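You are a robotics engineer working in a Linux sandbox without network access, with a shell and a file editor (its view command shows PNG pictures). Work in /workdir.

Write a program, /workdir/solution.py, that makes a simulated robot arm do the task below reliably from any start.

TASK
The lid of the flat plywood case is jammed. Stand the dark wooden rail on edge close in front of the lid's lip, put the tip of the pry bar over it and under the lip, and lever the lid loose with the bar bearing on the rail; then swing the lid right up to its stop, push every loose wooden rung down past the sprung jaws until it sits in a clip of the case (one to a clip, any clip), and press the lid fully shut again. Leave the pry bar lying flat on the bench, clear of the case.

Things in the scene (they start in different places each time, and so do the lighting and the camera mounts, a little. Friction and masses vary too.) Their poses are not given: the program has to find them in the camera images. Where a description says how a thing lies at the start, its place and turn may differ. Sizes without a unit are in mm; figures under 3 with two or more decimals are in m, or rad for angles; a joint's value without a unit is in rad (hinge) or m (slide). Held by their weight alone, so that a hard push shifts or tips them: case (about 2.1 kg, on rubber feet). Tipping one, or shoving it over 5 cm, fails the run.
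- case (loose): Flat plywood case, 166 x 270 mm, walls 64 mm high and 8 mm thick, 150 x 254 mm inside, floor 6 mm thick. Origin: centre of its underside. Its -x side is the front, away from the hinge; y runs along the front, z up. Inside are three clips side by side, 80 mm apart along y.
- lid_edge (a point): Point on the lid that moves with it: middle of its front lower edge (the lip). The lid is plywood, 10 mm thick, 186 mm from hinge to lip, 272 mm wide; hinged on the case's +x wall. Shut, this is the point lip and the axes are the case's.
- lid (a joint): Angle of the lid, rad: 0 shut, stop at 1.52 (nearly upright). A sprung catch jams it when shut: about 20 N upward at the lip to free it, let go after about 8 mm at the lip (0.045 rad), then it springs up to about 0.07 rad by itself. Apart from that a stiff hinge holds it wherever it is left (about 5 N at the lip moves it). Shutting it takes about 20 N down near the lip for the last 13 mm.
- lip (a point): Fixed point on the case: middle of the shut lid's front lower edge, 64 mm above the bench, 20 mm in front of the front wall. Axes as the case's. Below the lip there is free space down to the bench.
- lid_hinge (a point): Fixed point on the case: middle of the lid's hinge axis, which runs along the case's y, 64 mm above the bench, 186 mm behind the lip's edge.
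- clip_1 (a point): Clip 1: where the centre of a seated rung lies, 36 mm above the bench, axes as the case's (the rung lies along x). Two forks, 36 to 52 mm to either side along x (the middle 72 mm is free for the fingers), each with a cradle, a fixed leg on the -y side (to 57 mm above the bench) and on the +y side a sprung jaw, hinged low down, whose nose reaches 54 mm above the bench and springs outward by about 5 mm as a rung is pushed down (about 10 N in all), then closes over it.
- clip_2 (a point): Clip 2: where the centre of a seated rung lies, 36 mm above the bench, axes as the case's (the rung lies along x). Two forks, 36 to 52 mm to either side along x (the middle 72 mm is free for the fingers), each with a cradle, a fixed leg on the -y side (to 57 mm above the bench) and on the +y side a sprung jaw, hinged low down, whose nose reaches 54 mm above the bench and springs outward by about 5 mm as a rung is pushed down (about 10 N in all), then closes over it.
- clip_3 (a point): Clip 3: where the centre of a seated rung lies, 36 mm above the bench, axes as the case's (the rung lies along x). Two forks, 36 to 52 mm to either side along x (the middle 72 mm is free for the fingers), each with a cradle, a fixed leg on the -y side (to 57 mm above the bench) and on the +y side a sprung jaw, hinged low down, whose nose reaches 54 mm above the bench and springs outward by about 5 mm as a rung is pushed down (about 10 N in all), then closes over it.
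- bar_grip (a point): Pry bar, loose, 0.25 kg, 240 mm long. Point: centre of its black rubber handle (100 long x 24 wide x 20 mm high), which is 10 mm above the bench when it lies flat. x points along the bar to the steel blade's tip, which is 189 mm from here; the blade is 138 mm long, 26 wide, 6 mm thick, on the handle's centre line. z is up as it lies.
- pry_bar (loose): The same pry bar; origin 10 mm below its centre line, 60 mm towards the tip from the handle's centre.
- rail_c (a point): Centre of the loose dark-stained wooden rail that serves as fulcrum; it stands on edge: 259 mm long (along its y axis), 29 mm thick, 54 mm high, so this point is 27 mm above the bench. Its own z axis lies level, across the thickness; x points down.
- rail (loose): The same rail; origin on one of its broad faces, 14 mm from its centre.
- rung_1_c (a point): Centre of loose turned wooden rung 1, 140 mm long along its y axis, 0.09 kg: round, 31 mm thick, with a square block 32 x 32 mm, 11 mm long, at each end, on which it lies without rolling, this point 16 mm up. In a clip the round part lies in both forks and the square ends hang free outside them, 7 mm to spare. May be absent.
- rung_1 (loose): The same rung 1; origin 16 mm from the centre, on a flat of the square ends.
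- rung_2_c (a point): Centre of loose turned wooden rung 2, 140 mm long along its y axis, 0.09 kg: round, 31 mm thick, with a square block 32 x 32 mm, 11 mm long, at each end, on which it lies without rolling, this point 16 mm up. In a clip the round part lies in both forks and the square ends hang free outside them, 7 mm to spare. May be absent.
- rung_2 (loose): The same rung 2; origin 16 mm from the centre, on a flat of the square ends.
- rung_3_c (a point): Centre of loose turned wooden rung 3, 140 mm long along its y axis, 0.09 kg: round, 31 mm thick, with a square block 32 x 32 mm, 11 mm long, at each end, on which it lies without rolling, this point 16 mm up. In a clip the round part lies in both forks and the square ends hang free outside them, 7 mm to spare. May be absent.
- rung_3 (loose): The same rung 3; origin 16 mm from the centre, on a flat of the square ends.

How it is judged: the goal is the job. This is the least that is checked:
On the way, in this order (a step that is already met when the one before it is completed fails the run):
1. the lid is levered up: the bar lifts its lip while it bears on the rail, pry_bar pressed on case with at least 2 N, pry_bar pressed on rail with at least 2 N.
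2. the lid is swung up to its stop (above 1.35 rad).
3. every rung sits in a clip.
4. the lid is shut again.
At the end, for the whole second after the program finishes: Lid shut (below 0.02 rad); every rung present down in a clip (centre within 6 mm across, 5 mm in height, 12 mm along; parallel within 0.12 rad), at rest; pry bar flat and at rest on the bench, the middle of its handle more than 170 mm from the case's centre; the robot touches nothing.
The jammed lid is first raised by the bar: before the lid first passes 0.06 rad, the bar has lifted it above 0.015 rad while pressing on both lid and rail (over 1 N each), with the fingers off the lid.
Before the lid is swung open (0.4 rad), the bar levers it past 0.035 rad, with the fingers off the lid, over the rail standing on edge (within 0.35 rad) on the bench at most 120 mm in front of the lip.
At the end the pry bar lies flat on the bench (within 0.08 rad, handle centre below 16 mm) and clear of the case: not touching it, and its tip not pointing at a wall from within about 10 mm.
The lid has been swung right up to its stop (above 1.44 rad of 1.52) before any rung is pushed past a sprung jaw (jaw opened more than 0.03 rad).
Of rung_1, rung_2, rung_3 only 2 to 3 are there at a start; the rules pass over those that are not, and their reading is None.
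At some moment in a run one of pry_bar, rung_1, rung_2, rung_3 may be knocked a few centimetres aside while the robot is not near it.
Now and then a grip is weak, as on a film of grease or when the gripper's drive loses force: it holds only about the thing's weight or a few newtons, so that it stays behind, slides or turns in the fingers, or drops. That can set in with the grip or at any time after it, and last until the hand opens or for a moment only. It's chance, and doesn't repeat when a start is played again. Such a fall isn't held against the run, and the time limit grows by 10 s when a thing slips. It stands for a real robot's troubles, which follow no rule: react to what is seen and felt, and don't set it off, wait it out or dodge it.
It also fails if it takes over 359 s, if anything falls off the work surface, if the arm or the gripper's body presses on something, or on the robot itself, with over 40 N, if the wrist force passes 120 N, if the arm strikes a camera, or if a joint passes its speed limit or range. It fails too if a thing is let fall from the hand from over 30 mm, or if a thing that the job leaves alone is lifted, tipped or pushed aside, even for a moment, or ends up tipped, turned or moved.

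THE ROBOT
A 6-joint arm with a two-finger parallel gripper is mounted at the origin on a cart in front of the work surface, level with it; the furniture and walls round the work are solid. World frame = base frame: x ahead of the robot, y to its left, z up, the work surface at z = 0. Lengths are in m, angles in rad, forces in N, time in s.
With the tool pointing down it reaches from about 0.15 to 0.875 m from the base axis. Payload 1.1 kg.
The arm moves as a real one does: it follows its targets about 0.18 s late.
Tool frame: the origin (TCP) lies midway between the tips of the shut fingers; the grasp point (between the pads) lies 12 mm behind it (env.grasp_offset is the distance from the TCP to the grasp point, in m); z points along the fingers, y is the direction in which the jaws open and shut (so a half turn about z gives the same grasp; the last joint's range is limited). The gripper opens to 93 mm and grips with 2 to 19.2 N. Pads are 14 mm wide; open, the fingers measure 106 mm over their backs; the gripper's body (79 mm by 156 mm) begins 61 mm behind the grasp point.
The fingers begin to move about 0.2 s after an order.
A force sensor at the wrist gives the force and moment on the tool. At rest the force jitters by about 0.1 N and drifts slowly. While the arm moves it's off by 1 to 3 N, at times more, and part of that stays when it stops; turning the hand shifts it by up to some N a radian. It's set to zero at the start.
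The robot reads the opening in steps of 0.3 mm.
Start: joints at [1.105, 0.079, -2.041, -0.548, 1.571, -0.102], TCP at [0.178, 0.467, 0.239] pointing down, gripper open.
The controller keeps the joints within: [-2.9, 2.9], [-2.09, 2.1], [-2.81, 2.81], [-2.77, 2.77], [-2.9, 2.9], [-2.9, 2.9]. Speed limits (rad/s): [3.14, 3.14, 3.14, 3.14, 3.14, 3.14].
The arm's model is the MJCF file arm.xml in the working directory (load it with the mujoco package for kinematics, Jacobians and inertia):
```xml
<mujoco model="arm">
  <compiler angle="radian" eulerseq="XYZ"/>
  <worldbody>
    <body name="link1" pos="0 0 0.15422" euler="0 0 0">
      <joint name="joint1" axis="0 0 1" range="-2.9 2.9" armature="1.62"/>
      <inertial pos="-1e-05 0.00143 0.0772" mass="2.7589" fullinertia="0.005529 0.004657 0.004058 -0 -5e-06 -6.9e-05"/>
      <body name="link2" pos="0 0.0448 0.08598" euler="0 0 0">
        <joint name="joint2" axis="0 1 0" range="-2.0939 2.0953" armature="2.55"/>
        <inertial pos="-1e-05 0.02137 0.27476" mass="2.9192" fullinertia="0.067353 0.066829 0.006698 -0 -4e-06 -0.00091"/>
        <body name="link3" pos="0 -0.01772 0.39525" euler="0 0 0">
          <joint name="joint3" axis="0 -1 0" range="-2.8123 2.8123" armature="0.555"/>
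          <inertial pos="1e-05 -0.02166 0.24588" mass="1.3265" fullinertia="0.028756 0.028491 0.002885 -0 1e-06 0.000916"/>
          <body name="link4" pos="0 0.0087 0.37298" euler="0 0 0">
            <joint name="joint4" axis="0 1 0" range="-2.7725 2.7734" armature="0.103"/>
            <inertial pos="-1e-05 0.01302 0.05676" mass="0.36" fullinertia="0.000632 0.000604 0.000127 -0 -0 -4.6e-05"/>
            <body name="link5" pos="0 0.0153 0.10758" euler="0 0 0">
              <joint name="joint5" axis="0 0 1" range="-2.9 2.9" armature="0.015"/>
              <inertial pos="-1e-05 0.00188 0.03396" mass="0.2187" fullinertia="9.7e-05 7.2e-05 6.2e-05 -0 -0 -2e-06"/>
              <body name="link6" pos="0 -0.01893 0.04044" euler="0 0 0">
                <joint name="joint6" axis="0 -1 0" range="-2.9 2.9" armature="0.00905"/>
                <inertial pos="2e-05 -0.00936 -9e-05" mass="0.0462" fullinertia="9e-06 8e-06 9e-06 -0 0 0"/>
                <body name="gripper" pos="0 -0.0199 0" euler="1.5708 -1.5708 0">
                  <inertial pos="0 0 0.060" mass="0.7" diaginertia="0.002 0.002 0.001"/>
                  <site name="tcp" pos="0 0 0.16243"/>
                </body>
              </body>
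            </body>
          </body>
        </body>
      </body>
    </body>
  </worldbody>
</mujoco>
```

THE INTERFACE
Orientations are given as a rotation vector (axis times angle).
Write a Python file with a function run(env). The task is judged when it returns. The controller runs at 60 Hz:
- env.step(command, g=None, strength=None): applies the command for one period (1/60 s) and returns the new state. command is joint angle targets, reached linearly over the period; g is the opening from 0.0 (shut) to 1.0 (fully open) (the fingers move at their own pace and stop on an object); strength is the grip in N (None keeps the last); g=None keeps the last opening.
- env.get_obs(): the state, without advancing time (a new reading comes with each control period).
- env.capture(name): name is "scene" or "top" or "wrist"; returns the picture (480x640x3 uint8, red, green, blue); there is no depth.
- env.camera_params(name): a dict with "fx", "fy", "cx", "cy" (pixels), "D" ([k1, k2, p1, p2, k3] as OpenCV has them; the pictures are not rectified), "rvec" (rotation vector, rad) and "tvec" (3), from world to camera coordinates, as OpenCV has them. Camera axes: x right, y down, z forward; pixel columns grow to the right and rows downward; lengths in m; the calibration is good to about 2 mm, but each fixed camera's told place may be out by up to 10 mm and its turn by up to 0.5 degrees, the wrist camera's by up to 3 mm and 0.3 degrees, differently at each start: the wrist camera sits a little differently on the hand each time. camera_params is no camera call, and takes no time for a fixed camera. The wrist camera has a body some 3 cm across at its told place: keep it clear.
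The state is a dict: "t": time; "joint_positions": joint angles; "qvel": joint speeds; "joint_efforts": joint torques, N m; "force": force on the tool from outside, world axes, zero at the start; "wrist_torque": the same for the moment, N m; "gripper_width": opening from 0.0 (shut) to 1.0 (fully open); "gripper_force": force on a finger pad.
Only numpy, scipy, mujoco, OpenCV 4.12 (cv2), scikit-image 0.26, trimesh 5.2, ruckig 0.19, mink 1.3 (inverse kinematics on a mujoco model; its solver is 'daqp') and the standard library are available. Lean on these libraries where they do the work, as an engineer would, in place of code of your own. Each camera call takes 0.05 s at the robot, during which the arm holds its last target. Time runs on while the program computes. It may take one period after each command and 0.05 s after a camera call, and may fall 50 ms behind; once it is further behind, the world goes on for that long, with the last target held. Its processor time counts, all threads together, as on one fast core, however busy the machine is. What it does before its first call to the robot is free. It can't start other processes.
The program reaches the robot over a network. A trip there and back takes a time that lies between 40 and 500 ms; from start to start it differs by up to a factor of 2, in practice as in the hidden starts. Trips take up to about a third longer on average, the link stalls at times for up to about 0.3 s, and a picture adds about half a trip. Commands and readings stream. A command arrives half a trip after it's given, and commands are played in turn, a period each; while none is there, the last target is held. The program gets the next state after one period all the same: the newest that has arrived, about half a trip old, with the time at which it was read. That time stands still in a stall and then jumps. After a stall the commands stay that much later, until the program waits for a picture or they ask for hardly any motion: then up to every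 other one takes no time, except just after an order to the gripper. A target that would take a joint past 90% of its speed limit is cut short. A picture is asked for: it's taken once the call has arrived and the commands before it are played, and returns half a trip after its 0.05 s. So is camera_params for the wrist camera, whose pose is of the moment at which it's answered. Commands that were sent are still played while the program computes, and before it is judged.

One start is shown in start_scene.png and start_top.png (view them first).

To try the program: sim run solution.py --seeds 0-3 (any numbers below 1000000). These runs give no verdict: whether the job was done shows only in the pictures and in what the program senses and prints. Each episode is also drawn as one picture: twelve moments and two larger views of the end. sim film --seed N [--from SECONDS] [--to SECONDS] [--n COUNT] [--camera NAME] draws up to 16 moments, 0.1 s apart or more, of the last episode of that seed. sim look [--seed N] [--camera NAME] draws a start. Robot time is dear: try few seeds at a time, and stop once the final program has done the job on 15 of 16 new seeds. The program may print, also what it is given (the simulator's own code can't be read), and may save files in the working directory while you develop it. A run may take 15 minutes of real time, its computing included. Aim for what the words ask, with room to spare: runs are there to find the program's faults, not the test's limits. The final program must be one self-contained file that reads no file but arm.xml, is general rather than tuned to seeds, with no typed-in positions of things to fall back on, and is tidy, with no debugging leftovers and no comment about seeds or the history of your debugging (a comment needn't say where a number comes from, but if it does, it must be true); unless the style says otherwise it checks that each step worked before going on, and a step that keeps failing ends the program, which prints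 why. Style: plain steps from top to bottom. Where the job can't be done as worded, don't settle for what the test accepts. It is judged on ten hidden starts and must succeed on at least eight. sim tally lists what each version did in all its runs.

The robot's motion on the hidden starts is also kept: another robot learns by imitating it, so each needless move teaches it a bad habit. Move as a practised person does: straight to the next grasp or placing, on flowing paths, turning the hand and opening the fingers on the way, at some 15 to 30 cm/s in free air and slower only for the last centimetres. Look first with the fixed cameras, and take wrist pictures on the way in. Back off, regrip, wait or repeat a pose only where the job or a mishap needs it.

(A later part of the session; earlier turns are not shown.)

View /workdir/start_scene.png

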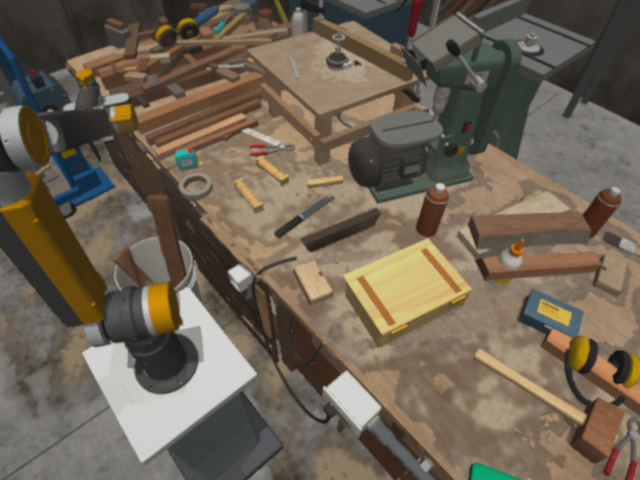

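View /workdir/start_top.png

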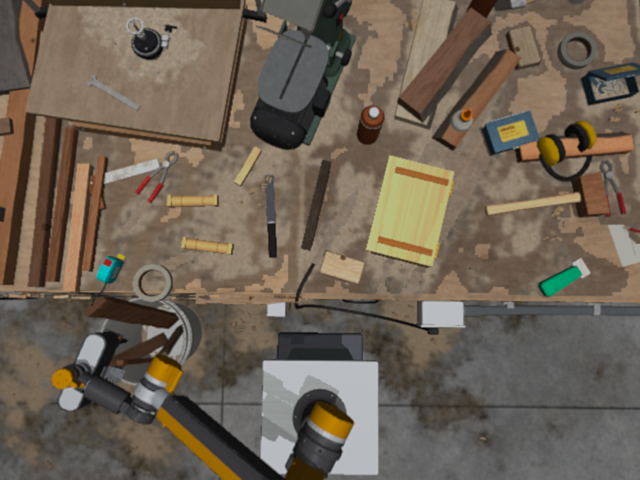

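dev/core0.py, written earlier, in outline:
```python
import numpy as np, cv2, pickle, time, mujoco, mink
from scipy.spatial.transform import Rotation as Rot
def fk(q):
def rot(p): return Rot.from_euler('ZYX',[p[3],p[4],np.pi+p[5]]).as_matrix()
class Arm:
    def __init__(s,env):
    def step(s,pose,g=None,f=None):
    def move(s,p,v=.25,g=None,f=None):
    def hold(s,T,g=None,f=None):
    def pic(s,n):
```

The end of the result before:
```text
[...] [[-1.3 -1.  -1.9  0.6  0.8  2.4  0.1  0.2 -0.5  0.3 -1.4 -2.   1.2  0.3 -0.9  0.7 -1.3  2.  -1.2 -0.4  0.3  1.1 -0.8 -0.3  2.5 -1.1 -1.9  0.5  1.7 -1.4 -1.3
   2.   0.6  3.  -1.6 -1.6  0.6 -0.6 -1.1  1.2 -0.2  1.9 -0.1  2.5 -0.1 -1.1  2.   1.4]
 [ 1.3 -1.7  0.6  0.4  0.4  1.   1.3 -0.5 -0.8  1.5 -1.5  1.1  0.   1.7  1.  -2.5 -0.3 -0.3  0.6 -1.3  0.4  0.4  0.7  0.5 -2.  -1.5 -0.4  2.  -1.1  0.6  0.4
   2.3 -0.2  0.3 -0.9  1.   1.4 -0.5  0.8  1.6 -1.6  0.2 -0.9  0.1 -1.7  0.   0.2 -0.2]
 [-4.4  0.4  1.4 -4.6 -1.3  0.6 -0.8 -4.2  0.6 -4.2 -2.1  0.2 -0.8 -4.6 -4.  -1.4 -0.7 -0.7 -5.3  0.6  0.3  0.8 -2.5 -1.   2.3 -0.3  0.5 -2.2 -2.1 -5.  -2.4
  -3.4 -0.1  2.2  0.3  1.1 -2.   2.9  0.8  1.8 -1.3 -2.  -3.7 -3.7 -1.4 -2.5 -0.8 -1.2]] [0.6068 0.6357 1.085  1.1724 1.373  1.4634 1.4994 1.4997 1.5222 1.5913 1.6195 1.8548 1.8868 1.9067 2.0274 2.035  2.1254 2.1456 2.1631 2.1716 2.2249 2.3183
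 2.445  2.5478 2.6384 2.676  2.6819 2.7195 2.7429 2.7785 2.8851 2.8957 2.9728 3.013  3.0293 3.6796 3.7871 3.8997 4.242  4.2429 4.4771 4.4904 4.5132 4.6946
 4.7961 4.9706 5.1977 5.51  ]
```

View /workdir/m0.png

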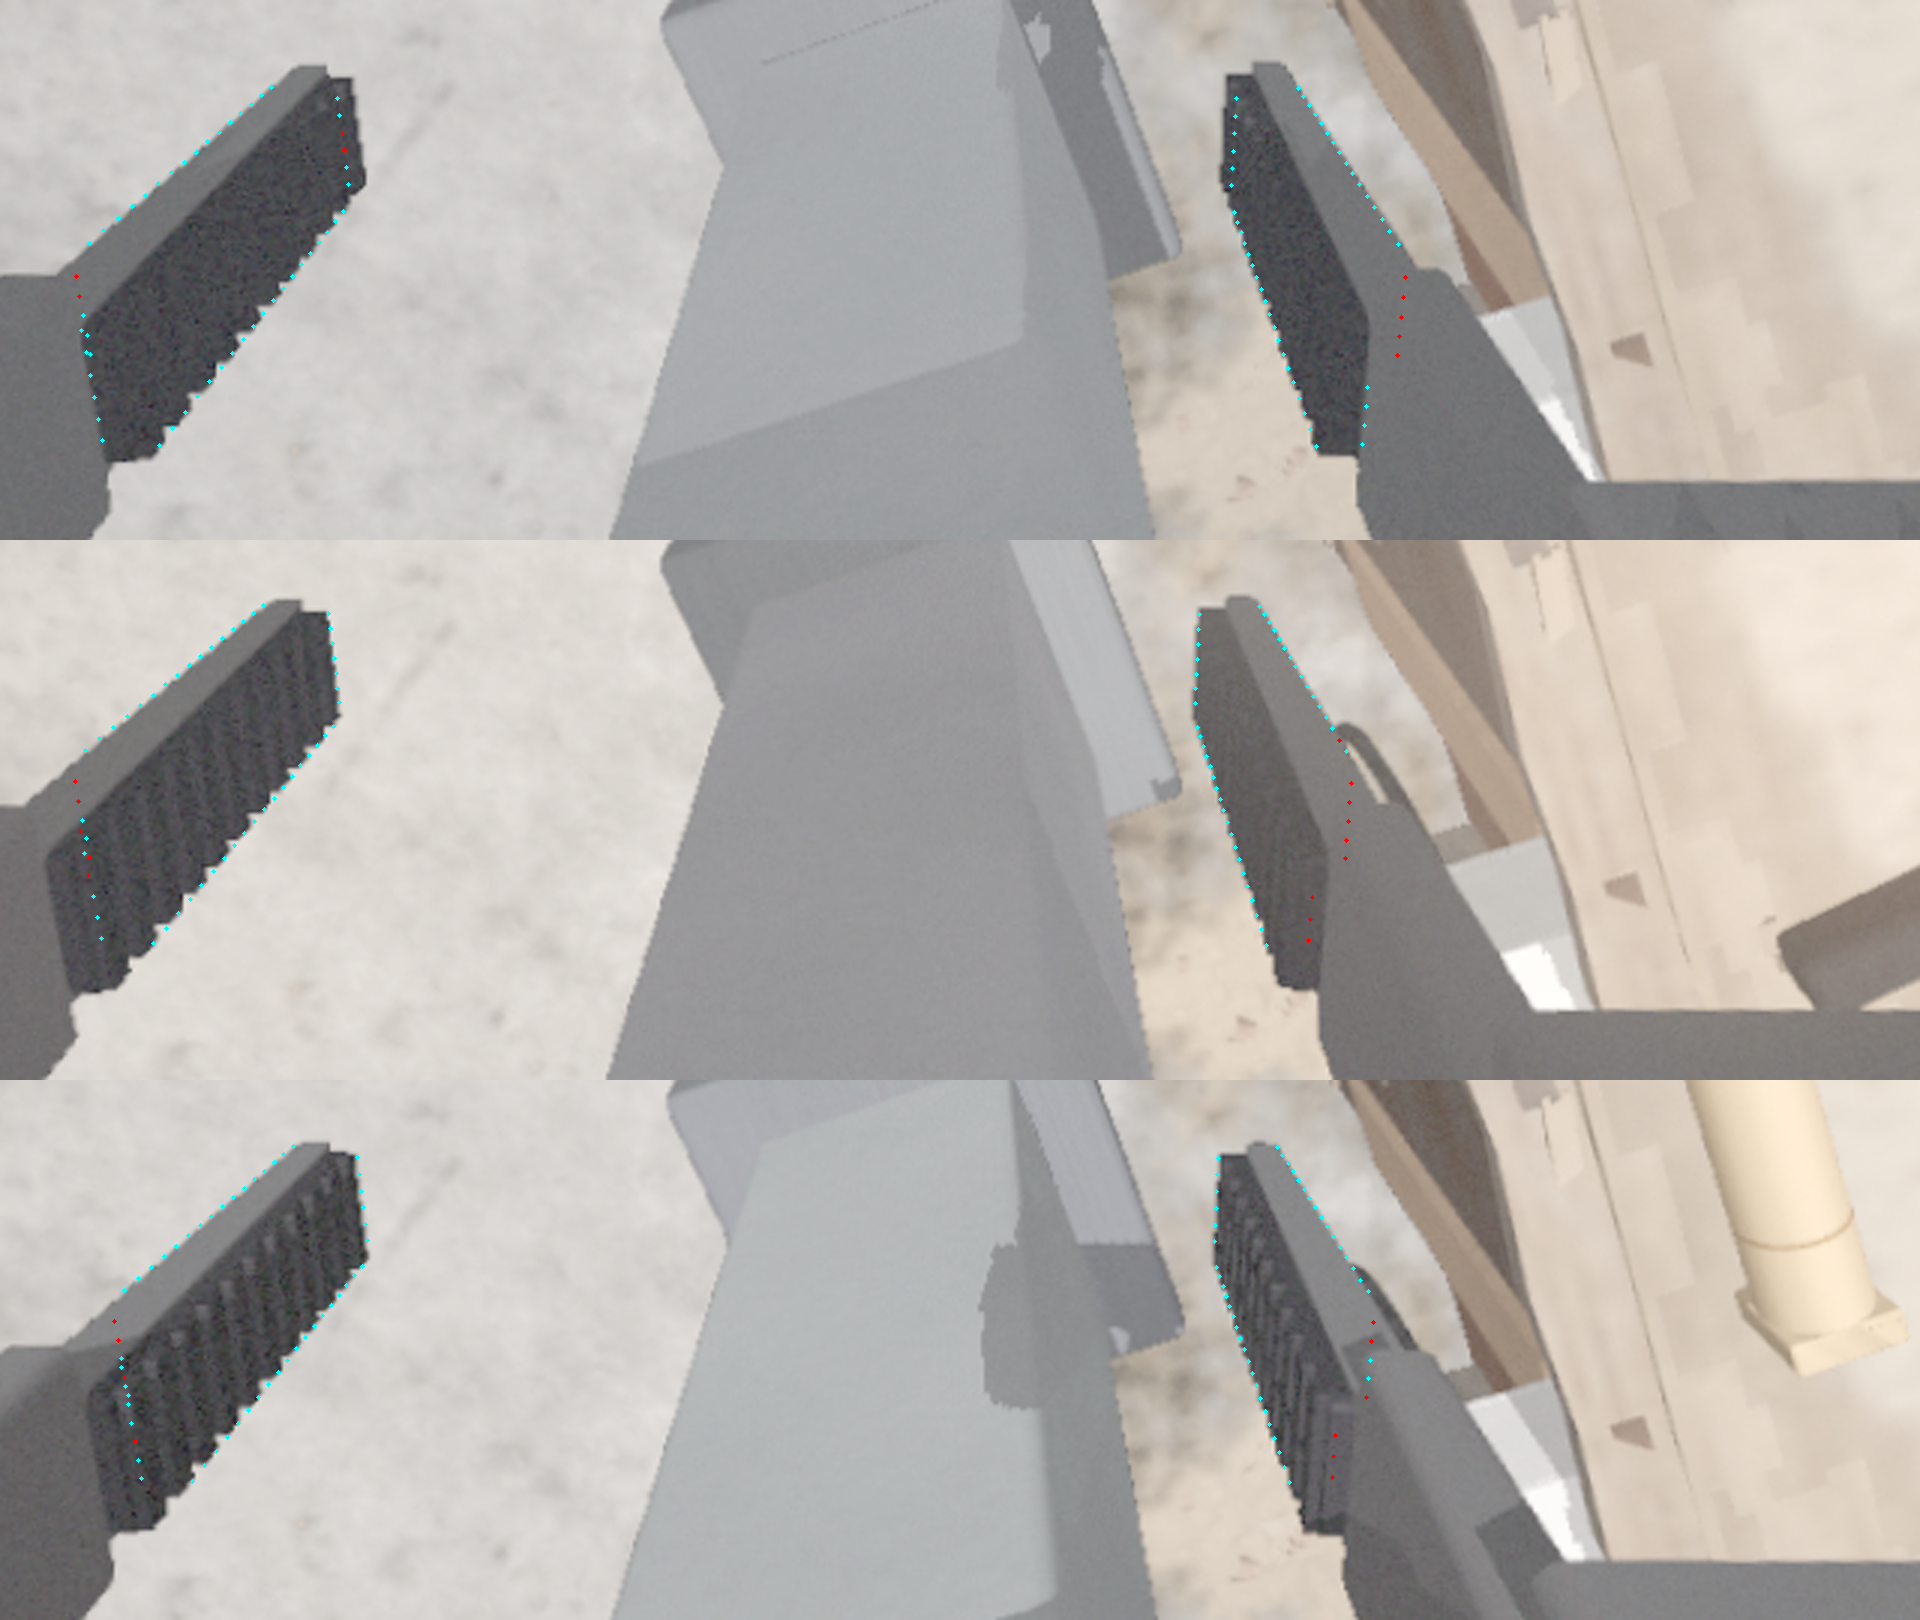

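```bash
cd /workdir; cat > solution.py <<'E'
"""Lever the jammed lid of the case loose, clip the rungs into the case and shut it again.

A thing on the bench has the pose (x, y, yaw). The hand has the pose (x, y, z, yaw, pitch): the place of
its TCP, the heading of its x axis (the camera's side), and its lean from pointing straight down.
"""
import itertools
from collections import namedtuple

import cv2
import mink
import mujoco
import numpy as np
import ruckig
from scipy.interpolate import CubicSpline
from scipy.spatial.transform import Rotation

cv2.setNumThreads(1)


class Failure(Exception):
    """A step keeps failing."""


# ---------------------------------------------------------------- shapes

def turn(yaw, pitch=0.0):
    c, s, cp, sp = np.cos(yaw), np.sin(yaw), np.cos(pitch), np.sin(pitch)
    return np.array([[c * cp, -s, c * sp], [s * cp, c, s * sp], [-sp, 0, cp]])


def world(pose, points):
    return np.asarray(points, float) @ turn(pose[2]).T + [pose[0], pose[1], 0]


def local(pose, points):
    return (np.asarray(points, float) - [pose[0], pose[1], 0]) @ turn(pose[2])


def beside(pose, x, y, yaw=0.0):
    return np.r_[world(pose, [x, y, 0])[:2], pose[2] + yaw]


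def hand_at(pose, x, y, z, yaw=0.0, pitch=0.0):
    return np.r_[world(pose, [x, y, z]), pose[2] + yaw, pitch]


def facing(pose, yaw):
    """The pose of a symmetric thing, turned by half turns to head as near to yaw as it can."""
    return np.r_[pose[:2], yaw + (pose[2] - yaw + np.pi / 2) % np.pi - np.pi / 2]


def box(xs, ys, zs):
    return np.array(list(itertools.product(xs, ys, zs)), float)


def rod(xs, radius, z):
    return np.array([(x, radius * np.cos(a), z + radius * np.sin(a)) for x in xs for a in np.arange(16) * np.pi / 8])


def on_lid(angle, points):
    """Points given from the hinge in the lid's axes, in the case's frame."""
    return np.asarray(points, float) @ turn(0, angle).T + [HINGE_X, 0, WALL_TOP]


HINGE_X, LIP_X, WALL_TOP, LID_LENGTH, LID_THICKNESS = 0.083, -0.103, 0.064, 0.186, 0.010
LID_FREE, LID_STOP = 0.07, 1.52
CLIPS_Y, CLIP_Z = (-0.08, 0.0, 0.08), 0.036
RAIL_HALF, RAIL_TOP, RUNG_Z, BAR_TIP = 0.0145, 0.054, 0.016, 0.189

# parts: convex solids; plan: rectangles seen from above at the height z. Each names the colour feature
# in which it stands out from the bench.
Shape = namedtuple("Shape", "parts plan z")
RUNG = Shape([("yellow", rod((-0.059, 0.059), 0.0155, RUNG_Z)),
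              ("yellow", box((-0.070, -0.059), (-0.016, 0.016), (0, 0.032))),
              ("yellow", box((0.059, 0.070), (-0.016, 0.016), (0, 0.032)))],
             [("yellow", (-0.070, 0.070), (-0.0155, 0.0155))], 0.022)
RAIL = Shape([("dark", box((-0.1295, 0.1295), (-RAIL_HALF, RAIL_HALF), (0, RAIL_TOP)))],
             [("dark", (-0.1295, 0.1295), (-RAIL_HALF, RAIL_HALF))], RAIL_TOP)
BAR = Shape([("dark", box((-0.050, 0.050), (-0.012, 0.012), (0.006, 0.016))),
             ("steel", box((0.049, BAR_TIP), (-0.013, 0.013), (0.007, 0.013)))],
            [("dark", (-0.050, 0.047), (-0.012, 0.012)), ("steel", (0.051, BAR_TIP), (-0.013, 0.013))], 0.014)
OFFCUT = Shape([("any", box((-0.0555, 0.0555), (-0.032, 0.032), (0.031, 0.032)))],
               [("any", (-0.0555, 0.0555), (-0.032, 0.032))], 0.032)


def case_shape(angle):
    lid = on_lid(angle, box((-LID_LENGTH, 0), (-0.136, 0.136), (0, LID_THICKNESS)))
    return Shape([("yellow", box((-HINGE_X, HINGE_X), (-0.135, 0.135), (0, WALL_TOP))), ("yellow", lid)],
                 [("yellow", (LIP_X, HINGE_X), (-0.136, 0.136))], WALL_TOP + LID_THICKNESS)


def placed(shape):
    return lambda pose: [(feature, world(pose, vertices)) for feature, vertices in shape.parts]


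def finger_tips(half):
    """The pads and the tapered fingers behind them in the tool frame, the pads at half to either side."""
    pad = box((-0.007, 0.007), (half, half + 0.003), (-0.004, -0.043))
    back = np.vstack([box((-0.004, 0.007), (half + 0.003, half + 0.0058), (-0.003,)),
                      box((-0.004, 0.007), (half + 0.003, half + 0.0076), (-0.036,))])
    return [part * [1, side, 1] for part in (pad, back) for side in (-1, 1)]


def finger_covers(half, tips=True):
    """Solids in the tool frame that cover the fingers in a wrist picture, with a margin."""
    parts = [np.vstack([box((-0.008, 0.009), (half - 0.002, half + 0.014), (-0.031,)),
                        box((-0.008, 0.011), (half - 0.002, half + 0.019), (-0.070,))]),
             box((0.0, 0.011), (half, half + 0.07), (-0.055, -0.08))]
    if tips:
        parts.append(box((-0.008, 0.008), (half - 0.001, half + 0.008), (0.0, -0.036)))
    return [part * [1, side, 1] for part in parts for side in (-1, 1)]


# ---------------------------------------------------------------- seeing

BENCH = np.array([0.30, -0.42]), np.array([0.80, 0.54])  # the part of the bench that is searched
HALF_TURN, FULL_TURN = np.arange(-np.pi / 2, np.pi / 2, 0.07), np.arange(-np.pi, np.pi, 0.07)


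class View:
    """An undistorted picture, its camera, and colour features scaled so that a clear step is 1 or more."""

    def __init__(self, image, params, axes, centre, hidden=()):
        self.K = np.array([[params["fx"], 0, params["cx"]], [0, params["fy"], params["cy"]], [0, 0, 1]])
        self.axes, self.centre = axes, centre
        self.image = cv2.undistort(image, self.K, np.asarray(params["D"]))
        r, g, b = cv2.split(cv2.GaussianBlur(self.image.astype(np.float32), (0, 0), 0.7) + 8)
        self.features = {"yellow": cv2.log(g / b) / 0.07, "steel": cv2.log(b / r) / 0.15,
                         "dark": cv2.log(r + g + b + 45) / -0.24}
        self.valid = np.zeros(r.shape, np.uint8)
        self.valid[3:-3, 3:-3] = 1
        self.hide(hidden)

    def hide(self, solids):
        for solid in solids:
            cv2.fillConvexPoly(self.valid, cv2.convexHull(self.project(solid).astype(np.int32)), 0)

    def project(self, points):
        p = (np.asarray(points) - self.centre) @ self.axes @ self.K.T
        return p[..., :2] / np.maximum(p[..., 2:], 0.01)

    def grid(self, low, counts, cell, z):
        """The pixels of a level grid of points."""
        x, y = np.meshgrid(*(low[k] + cell * np.arange(counts[k]) for k in (0, 1)), indexing="ij")
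        return self.project(np.stack([x, y, np.full_like(x, z)], -1))


def sample(image, pixels):
    pixels = pixels.astype(np.float32)
    return cv2.remap(image, pixels[..., 0], pixels[..., 1], cv2.INTER_LINEAR)


def contrast(feature, step):
    """Strength of an outline, given step(name): inside less outside in the named feature."""
    return np.maximum(2 * np.abs(step("dark")), np.abs(step("yellow"))) if feature == "any" else step(feature)


def search(view, shape, low, high, yaws, count=1, cell=0.003, unseen=0.0):
    """The likeliest poses of a shape between two corners, by the contrast across its plan outline."""
    probes = []
    for feature, *spans in shape.plan:
        for axis in (0, 1):
            start, end = spans[1 - axis]
            n = int(np.clip((end - start) / 0.025, 3, 6))
            for along, (edge, outward) in itertools.product(np.linspace(start, end, n + 2)[1:-1],
                                                            zip(spans[axis], (-0.004, 0.004))):
                pair = np.zeros((2, 3))
                pair[:, 1 - axis], pair[:, axis] = along, (edge - outward, edge + outward)
                probes.append((feature, pair))
    pad = int(max(np.linalg.norm(pair[1]) for _, pair in probes) / cell) + 3
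    nx, ny = ((high - low) / cell).astype(int)
    pixels = view.grid(low - pad * cell, (nx + 2 * pad, ny + 2 * pad), cell, shape.z)
    valid = cv2.erode(sample(view.valid, pixels), np.ones((5, 5))) > 0
    flat = {name: cv2.GaussianBlur(sample(image, pixels), (0, 0), 0.002 / cell) for name, image in view.features.items()}
    steps, best, best_yaw = {}, np.full((nx, ny), -np.inf, np.float32), np.zeros((nx, ny))
    for yaw in yaws:
        score = np.zeros((nx, ny), np.float32)
        cells = np.rint(np.array([pair for _, pair in probes]) @ turn(yaw).T / cell).astype(int)
        for (feature, _), ((i, j, _), (k, m, _)) in zip(probes, cells):
            key = feature, i - k, j - m
            if key not in steps:
                step = contrast(feature, lambda name: flat[name] - np.roll(flat[name], key[1:], (0, 1)))
                steps[key] = np.where(valid, np.tanh(0.7 * step), np.float32(unseen))
            score += steps[key][pad + i:pad + i + nx, pad + j:pad + j + ny]
        best_yaw[score > best] = yaw
        best = np.maximum(best, score)
    poses = []
    for _ in range(count):
        i, j = np.unravel_index(best.argmax(), best.shape)
        poses.append(np.array([low[0] + i * cell, low[1] + j * cell, best_yaw[i, j]]))
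        cv2.circle(best, (int(j), int(i)), int(0.03 / cell), -np.inf, -1)
    return poses


def silhouette(view, parts, spacing):
    """Points on the outline of convex parts: feature, the two vertices, the share between them, the normal."""
    pixels = [view.project(vertices).astype(np.float32) for _, vertices in parts]
    hulls = [cv2.convexHull(p, returnPoints=False).ravel() for p in pixels]
    rows, first = [], 0
    for i, (feature, vertices) in enumerate(parts):
        others = [pixels[j][hulls[j]] for j in range(len(parts)) if j != i]
        for a, b in zip(hulls[i], np.roll(hulls[i], -1)):
            edge, length = pixels[i][b] - pixels[i][a], np.linalg.norm(vertices[b] - vertices[a])
            if np.hypot(*edge) < 4 or length < 0.008:
                continue
            normal = np.array([edge[1], -edge[0]]) / np.hypot(*edge)
            for share in np.linspace(0, 1, max(int(length / spacing), 5 if length > 0.02 else 1) + 2)[1:-1]:
                outside = (pixels[i][a] + share * edge + 1.5 * normal).tolist()
                if all(cv2.pointPolygonTest(other, outside, False) < 0 for other in others):
                    rows.append((feature, first + a, first + b, share, normal))
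        first += len(vertices)
    return [np.array(column) for column in zip(*rows)]


def fit(view, model, guess, reach=0.006, spacing=0.006, levers=(1, 1, 0.07)):
    """Move the outline of model(x) onto the picture's edges. Returns x and the share of the outline that agrees.

    levers says about how many metres the outline moves for a unit of each parameter.
    """
    x, damping = np.array(guess, float), 4e4 * np.diag(levers) ** 2
    for part in (1, 0.6, 0.3, 0.15):
        features, a, b, share, normals = silhouette(view, model(x), spacing)

        def points(y):
            vertices = np.vstack([v for _, v in model(y)])
            return vertices[a] + share[:, None] * (vertices[b] - vertices[a])

        pixels = view.project(points(x))
        inside = sample(view.valid, pixels[None])[0] > 0
        if inside.sum() < 8:
            return x, 0.0
        scale = view.K[0, 0] / np.median((points(x)[inside] - view.centre) @ view.axes[:, 2])
        span = max(part * reach * scale, 2.5)
        slopes = np.stack([((view.project(points(x + 1e-4 * e)) - pixels) * normals).sum(1) / 1e-4
                           for e in np.eye(len(x))], 1)
        offsets = np.arange(-span, span + 0.01, 0.5)
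        line, across = pixels[:, None] + offsets[:, None] * normals[:, None], 1.5 * normals[:, None]
        strength = np.zeros(line.shape[:2])
        for feature in set(features):
            step = contrast(feature, lambda name: sample(view.features[name], line - across)
                            - sample(view.features[name], line + across))
            strength[features == feature] = step[features == feature]
        strength *= sample(view.valid, line - across) * sample(view.valid, line + across)
        best = np.argmax(strength * (1 - 0.4 * (offsets / span) ** 2), 1)
        peak = strength[np.arange(len(best)), best]
        mass = (np.maximum(strength - 0.6 * peak[:, None], 0) + 1e-9) * (np.abs(offsets - offsets[best, None]) <= 1.5)
        error, weight = mass @ offsets / mass.sum(1), inside * np.clip(2 * peak - 0.6, 0, 1)
        change = np.zeros(len(x))
        for soft in span * np.array([2, 1, 0.5, 0.3, 0.3]):
            weighted = slopes.T * weight / (1 + ((error - slopes @ change) / soft) ** 2)
            change = np.linalg.solve(weighted @ slopes + damping, weighted @ error)
        x += change
    agree = weight * (np.abs(error - slopes @ change) < max(1.0, 0.0012 * scale))
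    return x, agree.sum() / inside.sum()


def find(view, shape, yaws, count, least, region=BENCH):
    """The poses of the things of a shape on the bench, the clearest first."""
    fits = [fit(view, placed(shape), pose) for pose in search(view, shape, *region, yaws, count)]
    poses = []
    for pose, agreement in sorted(fits, key=lambda f: -f[1]):
        if agreement >= least and all(np.linalg.norm(pose[:2] - other[:2]) > 0.028 for other in poses):
            poses.append(pose)
    return poses


def find_near(view, shape, guess, shift, twist):
    """The pose of a thing near a guess in a wrist picture, or None."""
    yaws = guess[2] + np.linspace(-twist, twist, 2 * int(twist / 0.03) + 1)
    start, = search(view, shape, guess[:2] - shift, guess[:2] + shift, yaws, cell=0.002, unseen=0.4)
    pose, agreement = fit(view, placed(shape), start)
    return pose if agreement > 0.6 else None


# ---------------------------------------------------------------- the robot

PERIOD, OPENING, GRIP = 1 / 60, 0.093, 19.2
FAST, SLOW = 0.28, 0.08
Leg = namedtuple("Leg", "to speed blend", defaults=(FAST, 0.0))  # the next leg starts `blend` before this one ends


def progress(length, speed):
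    """The distance covered after each period of a jerk-limited move."""
    task, path = ruckig.InputParameter(1), ruckig.Trajectory(1)
    task.current_position, task.target_position = [0.0], [length]
    task.max_velocity, task.max_acceleration, task.max_jerk = [speed], [1.0], [7.0]
    ruckig.Ruckig(1).calculate(task, path)
    return np.array([path.at_time(min(t, path.duration))[0][0] for t in np.arange(PERIOD, path.duration + PERIOD, PERIOD)])


class Robot:
    def __init__(self, env):
        self.env = env
        model = mujoco.MjModel.from_xml_path("arm.xml")
        self.wanted, self.actual = mink.Configuration(model), mink.Configuration(model)
        self.task = mink.FrameTask("tcp", "site", position_cost=1.0, orientation_cost=0.3)
        self.state = env.get_obs()
        self.wanted.update(self.state["joint_positions"])
        place, axes = self.tool()
        self.pose = np.r_[place, np.arctan2(axes[1, 0], axes[0, 0]), 0.0]
        self.opening = OPENING
        self.shifts = {"top": np.zeros(3), "scene": np.zeros(3)}
        self.wrist = env.camera_params("wrist")
        camera_axes, centre = self.camera_pose(self.wrist)
        self.mount_axes, self.mount_place = axes.T @ camera_axes, axes.T @ (centre - place)

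    def tool(self):
        self.actual.update(self.state["joint_positions"])
        frame = self.actual.get_transform_frame_to_world("tcp", "site")
        return frame.translation(), frame.rotation().as_matrix()

    @property
    def width(self):
        return self.state["gripper_width"] * OPENING

    @property
    def force(self):
        return self.state["force"]

    def send(self, pose):
        axes = turn(pose[3], pose[4]) * [1, -1, -1]
        self.task.set_target(mink.SE3.from_rotation_and_translation(mink.SO3.from_matrix(axes), pose[:3]))
        for _ in range(2):
            self.wanted.integrate_inplace(mink.solve_ik(self.wanted, [self.task], 1.0, "daqp", 1e-8), 1.0)
        self.pose = pose
        self.state = self.env.step(self.wanted.q, self.opening / OPENING, GRIP)

    def wait(self, seconds, until=lambda: False):
        for _ in range(round(seconds / PERIOD)):
            self.send(self.pose)
            if until():
                return True
        return False

    def go(self, *legs, unless=lambda: False):
        """Run through the legs in one flowing move. Returns False if `unless` came true and cut it short."""
        poses, here, start = self.pose[None], self.pose, 0
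        for leg in legs:
            knots = np.vstack([here, leg.to])
            steps = np.diff(knots, axis=0)
            steps = np.maximum(np.linalg.norm(steps[:, :3], axis=1), 0.16 * np.linalg.norm(steps[:, 3:], axis=1))
            if steps.sum() < 1e-4:
                continue
            distinct = np.r_[True, steps > 1e-6]
            covered = progress(steps.sum(), leg.speed)
            moved = CubicSpline(np.r_[0, steps.cumsum()][distinct], knots[distinct])(covered) - here
            poses = np.pad(poses, ((0, max(start + len(moved) - len(poses), 0)), (0, 0)), "edge")
            poses[start:] += np.pad(moved, ((0, len(poses) - start - len(moved)), (0, 0)), "edge")
            here, start = knots[-1], start + np.searchsorted(covered, steps.sum() - leg.blend - 1e-6) + 1
        for pose in poses:
            self.send(pose)
            if unless():
                return False
        return True

    def grasp(self, thickness):
        """Shut the fingers and tell whether they hold something of about this thickness."""
        self.opening = 0.0
        self.wait(2.5, lambda: self.state["gripper_force"] > 0.6 * GRIP or self.width < thickness - 0.008)
        return self.holds(thickness)

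    def holds(self, thickness):
        return abs(self.width - thickness) < 0.005

    def release(self, opening):
        self.opening = opening
        self.wait(2.0, lambda: self.width > opening - 0.006)

    @staticmethod
    def camera_pose(params):
        axes = Rotation.from_rotvec(params["rvec"]).as_matrix().T
        return axes, -axes @ params["tvec"]

    def look(self, name):
        image, params = self.env.capture(name), self.env.camera_params(name)
        axes, centre = self.camera_pose(params)
        return View(image, params, axes, centre + self.shifts[name])

    def look_close(self, settle=0.25, tips=True):
        """A wrist picture, taken once the arm has caught up with its target."""
        self.wait(settle)
        for _ in range(4):
            image, self.state = self.env.capture("wrist"), self.env.get_obs()
            place, axes = self.tool()
            if np.abs(self.state["qvel"]).max() < 0.04:
                break
        covers = [part @ axes.T + place for part in finger_covers(self.width / 2, tips)]
        return View(image, self.wrist, axes @ self.mount_axes, place + axes @ self.mount_place, covers)

    def calibrate_wrist_camera(self):
        """Correct the camera's place on the hand by where it sees the fingers."""
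        view, (place, axes) = self.look_close(0.0, tips=False), self.tool()
        offset, agreement = fit(view, lambda x: [("dark", (part + x) @ axes.T + place) for part in finger_tips(self.width / 2)],
                                np.zeros(3), reach=0.005, spacing=0.002, levers=(1, 1, 1))
        if agreement > 0.6:
            self.mount_place -= offset
E
cat > dev/t6.py <<'E'
import sys,pickle; sys.path.insert(0,'.'); sys.path.insert(0,'dev')
from solution import *
from core0 import fk
PP=pickle.load(open('data/p1.pkl','rb'))['pics'][2]; p,R=fk(PP[3]['joint_positions']); w=PP[3]['gripper_width']*.093/2
V=[View(cv2.imread(f'looks/wrist_{s}.png')[...,::-1].copy(),PP[2],*Robot.camera_pose(PP[2]),[q@R.T+p for q in finger_covers(w,False)]) for s in range(48)]
def hand(g):
    pad = box((-g[3], 0.007), (w, w + 0.003), (g[0], -0.043))
    back = np.vstack([box((-0.004, 0.007), (w + 0.003, w + g[1]), (-0.003,)), box((-0.004, 0.007), (w + 0.003, w + g[2]), (-0.036,))])
    return [part * [1, side, 1] for part in (pad, back) for side in (-1, 1)]
g=np.array([-.004,.0058,.0076,.007])
def off(v,g,x0=(0,0,0),r=.005): return fit(v,lambda x:[('dark',(q+x)@R.T+p) for q in hand(g)],x0,r,.002,(1,1,1))
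for it in range(4):
    res=[off(v,g) for v in V]; X=np.array([r[0] for r in res]); print(g*1e3,X.mean(0)*1e3,X.std(0)*1e3,np.mean([r[1] for r in res]),np.min([r[1] for r in res]))
    if it<3: g=np.median([fit(v,lambda y:[('dark',(q+x)@R.T+p) for q in hand(y)],g,.002,.002,(1,1,1,1))[0] for v,x in zip(V,X-X.mean(0))],0)
print((X*1e3).round(1).T, np.sort(np.linalg.norm(X,axis=1)).round(4)*1e3)
tiles=[]
for v,x in zip(V[:3],X):
    im=v.image[...,::-1].copy()
    if v is V[2]: v.hide([q@R.T+p for q in finger_covers(w)])
    im[v.valid==0,0]=200; im=cv2.resize((255*(im[300:480]/255)**.5).astype(np.uint8),None,fx=3,fy=3,interpolation=cv2.INTER_CUBIC)
    for q in hand(g): cv2.polylines(im,[cv2.convexHull(((v.project((q+x)@R.T+p)-[-.5,299.5])*3).astype(np.int32))],True,(0,255,0))
    tiles.append(im)
cv2.imwrite('m0.png',np.vstack(tiles))
E
python dev/t6.py
```

View /workdir/m0.png

```text
[-4.   5.8  7.6  7. ] [-0.0402  0.0488  1.4112] [1.3374 1.0944 1.2723] 0.9978134699070491 0.9807692307692307
[-2.5048  5.8373  7.6317  6.7532] [-0.0757  0.0641 -0.0766] [1.3517 1.1051 1.2738] 0.9995416515005733 0.9882003784179687
[-2.5058  5.8233  7.6441  6.7504] [-0.0734  0.0646 -0.0756] [1.3511 1.1054 1.274 ] 0.9995583233728516 0.9893102545487253
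[-2.5062  5.8236  7.6494  6.75  ] [-0.0753  0.064  -0.0747] [1.351  1.1053 1.2741] 0.9995359732782255 0.9893102545487253
[[-1.5 -1.1 -2.   0.3  0.6  2.2  0.  -0.1 -0.6  0.1 -1.7 -2.2  1.1  0.1 -1.1  0.6 -1.4  1.9 -1.5 -0.5  0.2  1.  -1.1 -0.4  2.3 -1.2 -2.   0.2  1.4 -1.6 -1.5
   1.7  0.5  2.9 -1.7 -1.8  0.4 -0.7 -1.2  1.2 -0.4  1.7 -0.3  2.3 -0.2 -1.4  1.8  1.1]
 [ 1.2 -1.7  0.6  0.3  0.4  0.9  1.2 -0.5 -0.8  1.5 -1.6  1.1  0.   1.7  0.9 -2.5 -0.3 -0.3  0.6 -1.4  0.4  0.4  0.7  0.5 -2.  -1.6 -0.4  2.  -1.1  0.6  0.3
   2.3 -0.2  0.2 -0.9  0.9  1.4 -0.5  0.7  1.6 -1.7  0.2 -0.9  0.2 -1.7  0.1  0.1 -0.2]
 [-1.  -0.4  0.6 -1.2  2.2  1.4 -2.2 -0.6 -0.3 -0.5  1.3  1.3 -1.7 -1.  -0.5 -1.7 -1.1 -1.5 -1.8  0.2 -1.  -0.6  1.  -2.1  1.  -0.4 -0.6  1.3  1.4 -1.5  1.1
   0.1 -1.1  0.6 -0.   1.7  1.5  2.1 -0.6 -0.   2.2 -1.9  0.1 -0.4 -1.9  1.1 -0.4  2.2]] [0.8 1.  1.  1.1 1.2 1.2 1.3 1.5 1.5 1.5 1.6 1.6 1.8 1.8 1.9 1.9 2.  2.  2.  2.  2.1 2.1 2.1 2.2 2.2 2.2 2.2 2.2 2.3 2.3 2.3 2.3 2.4 2.4 2.5 2.5 2.5 2.5 2.6
 2.6 2.6 2.8 2.8 2.8 2.9 3.  3.1 3.2]
```

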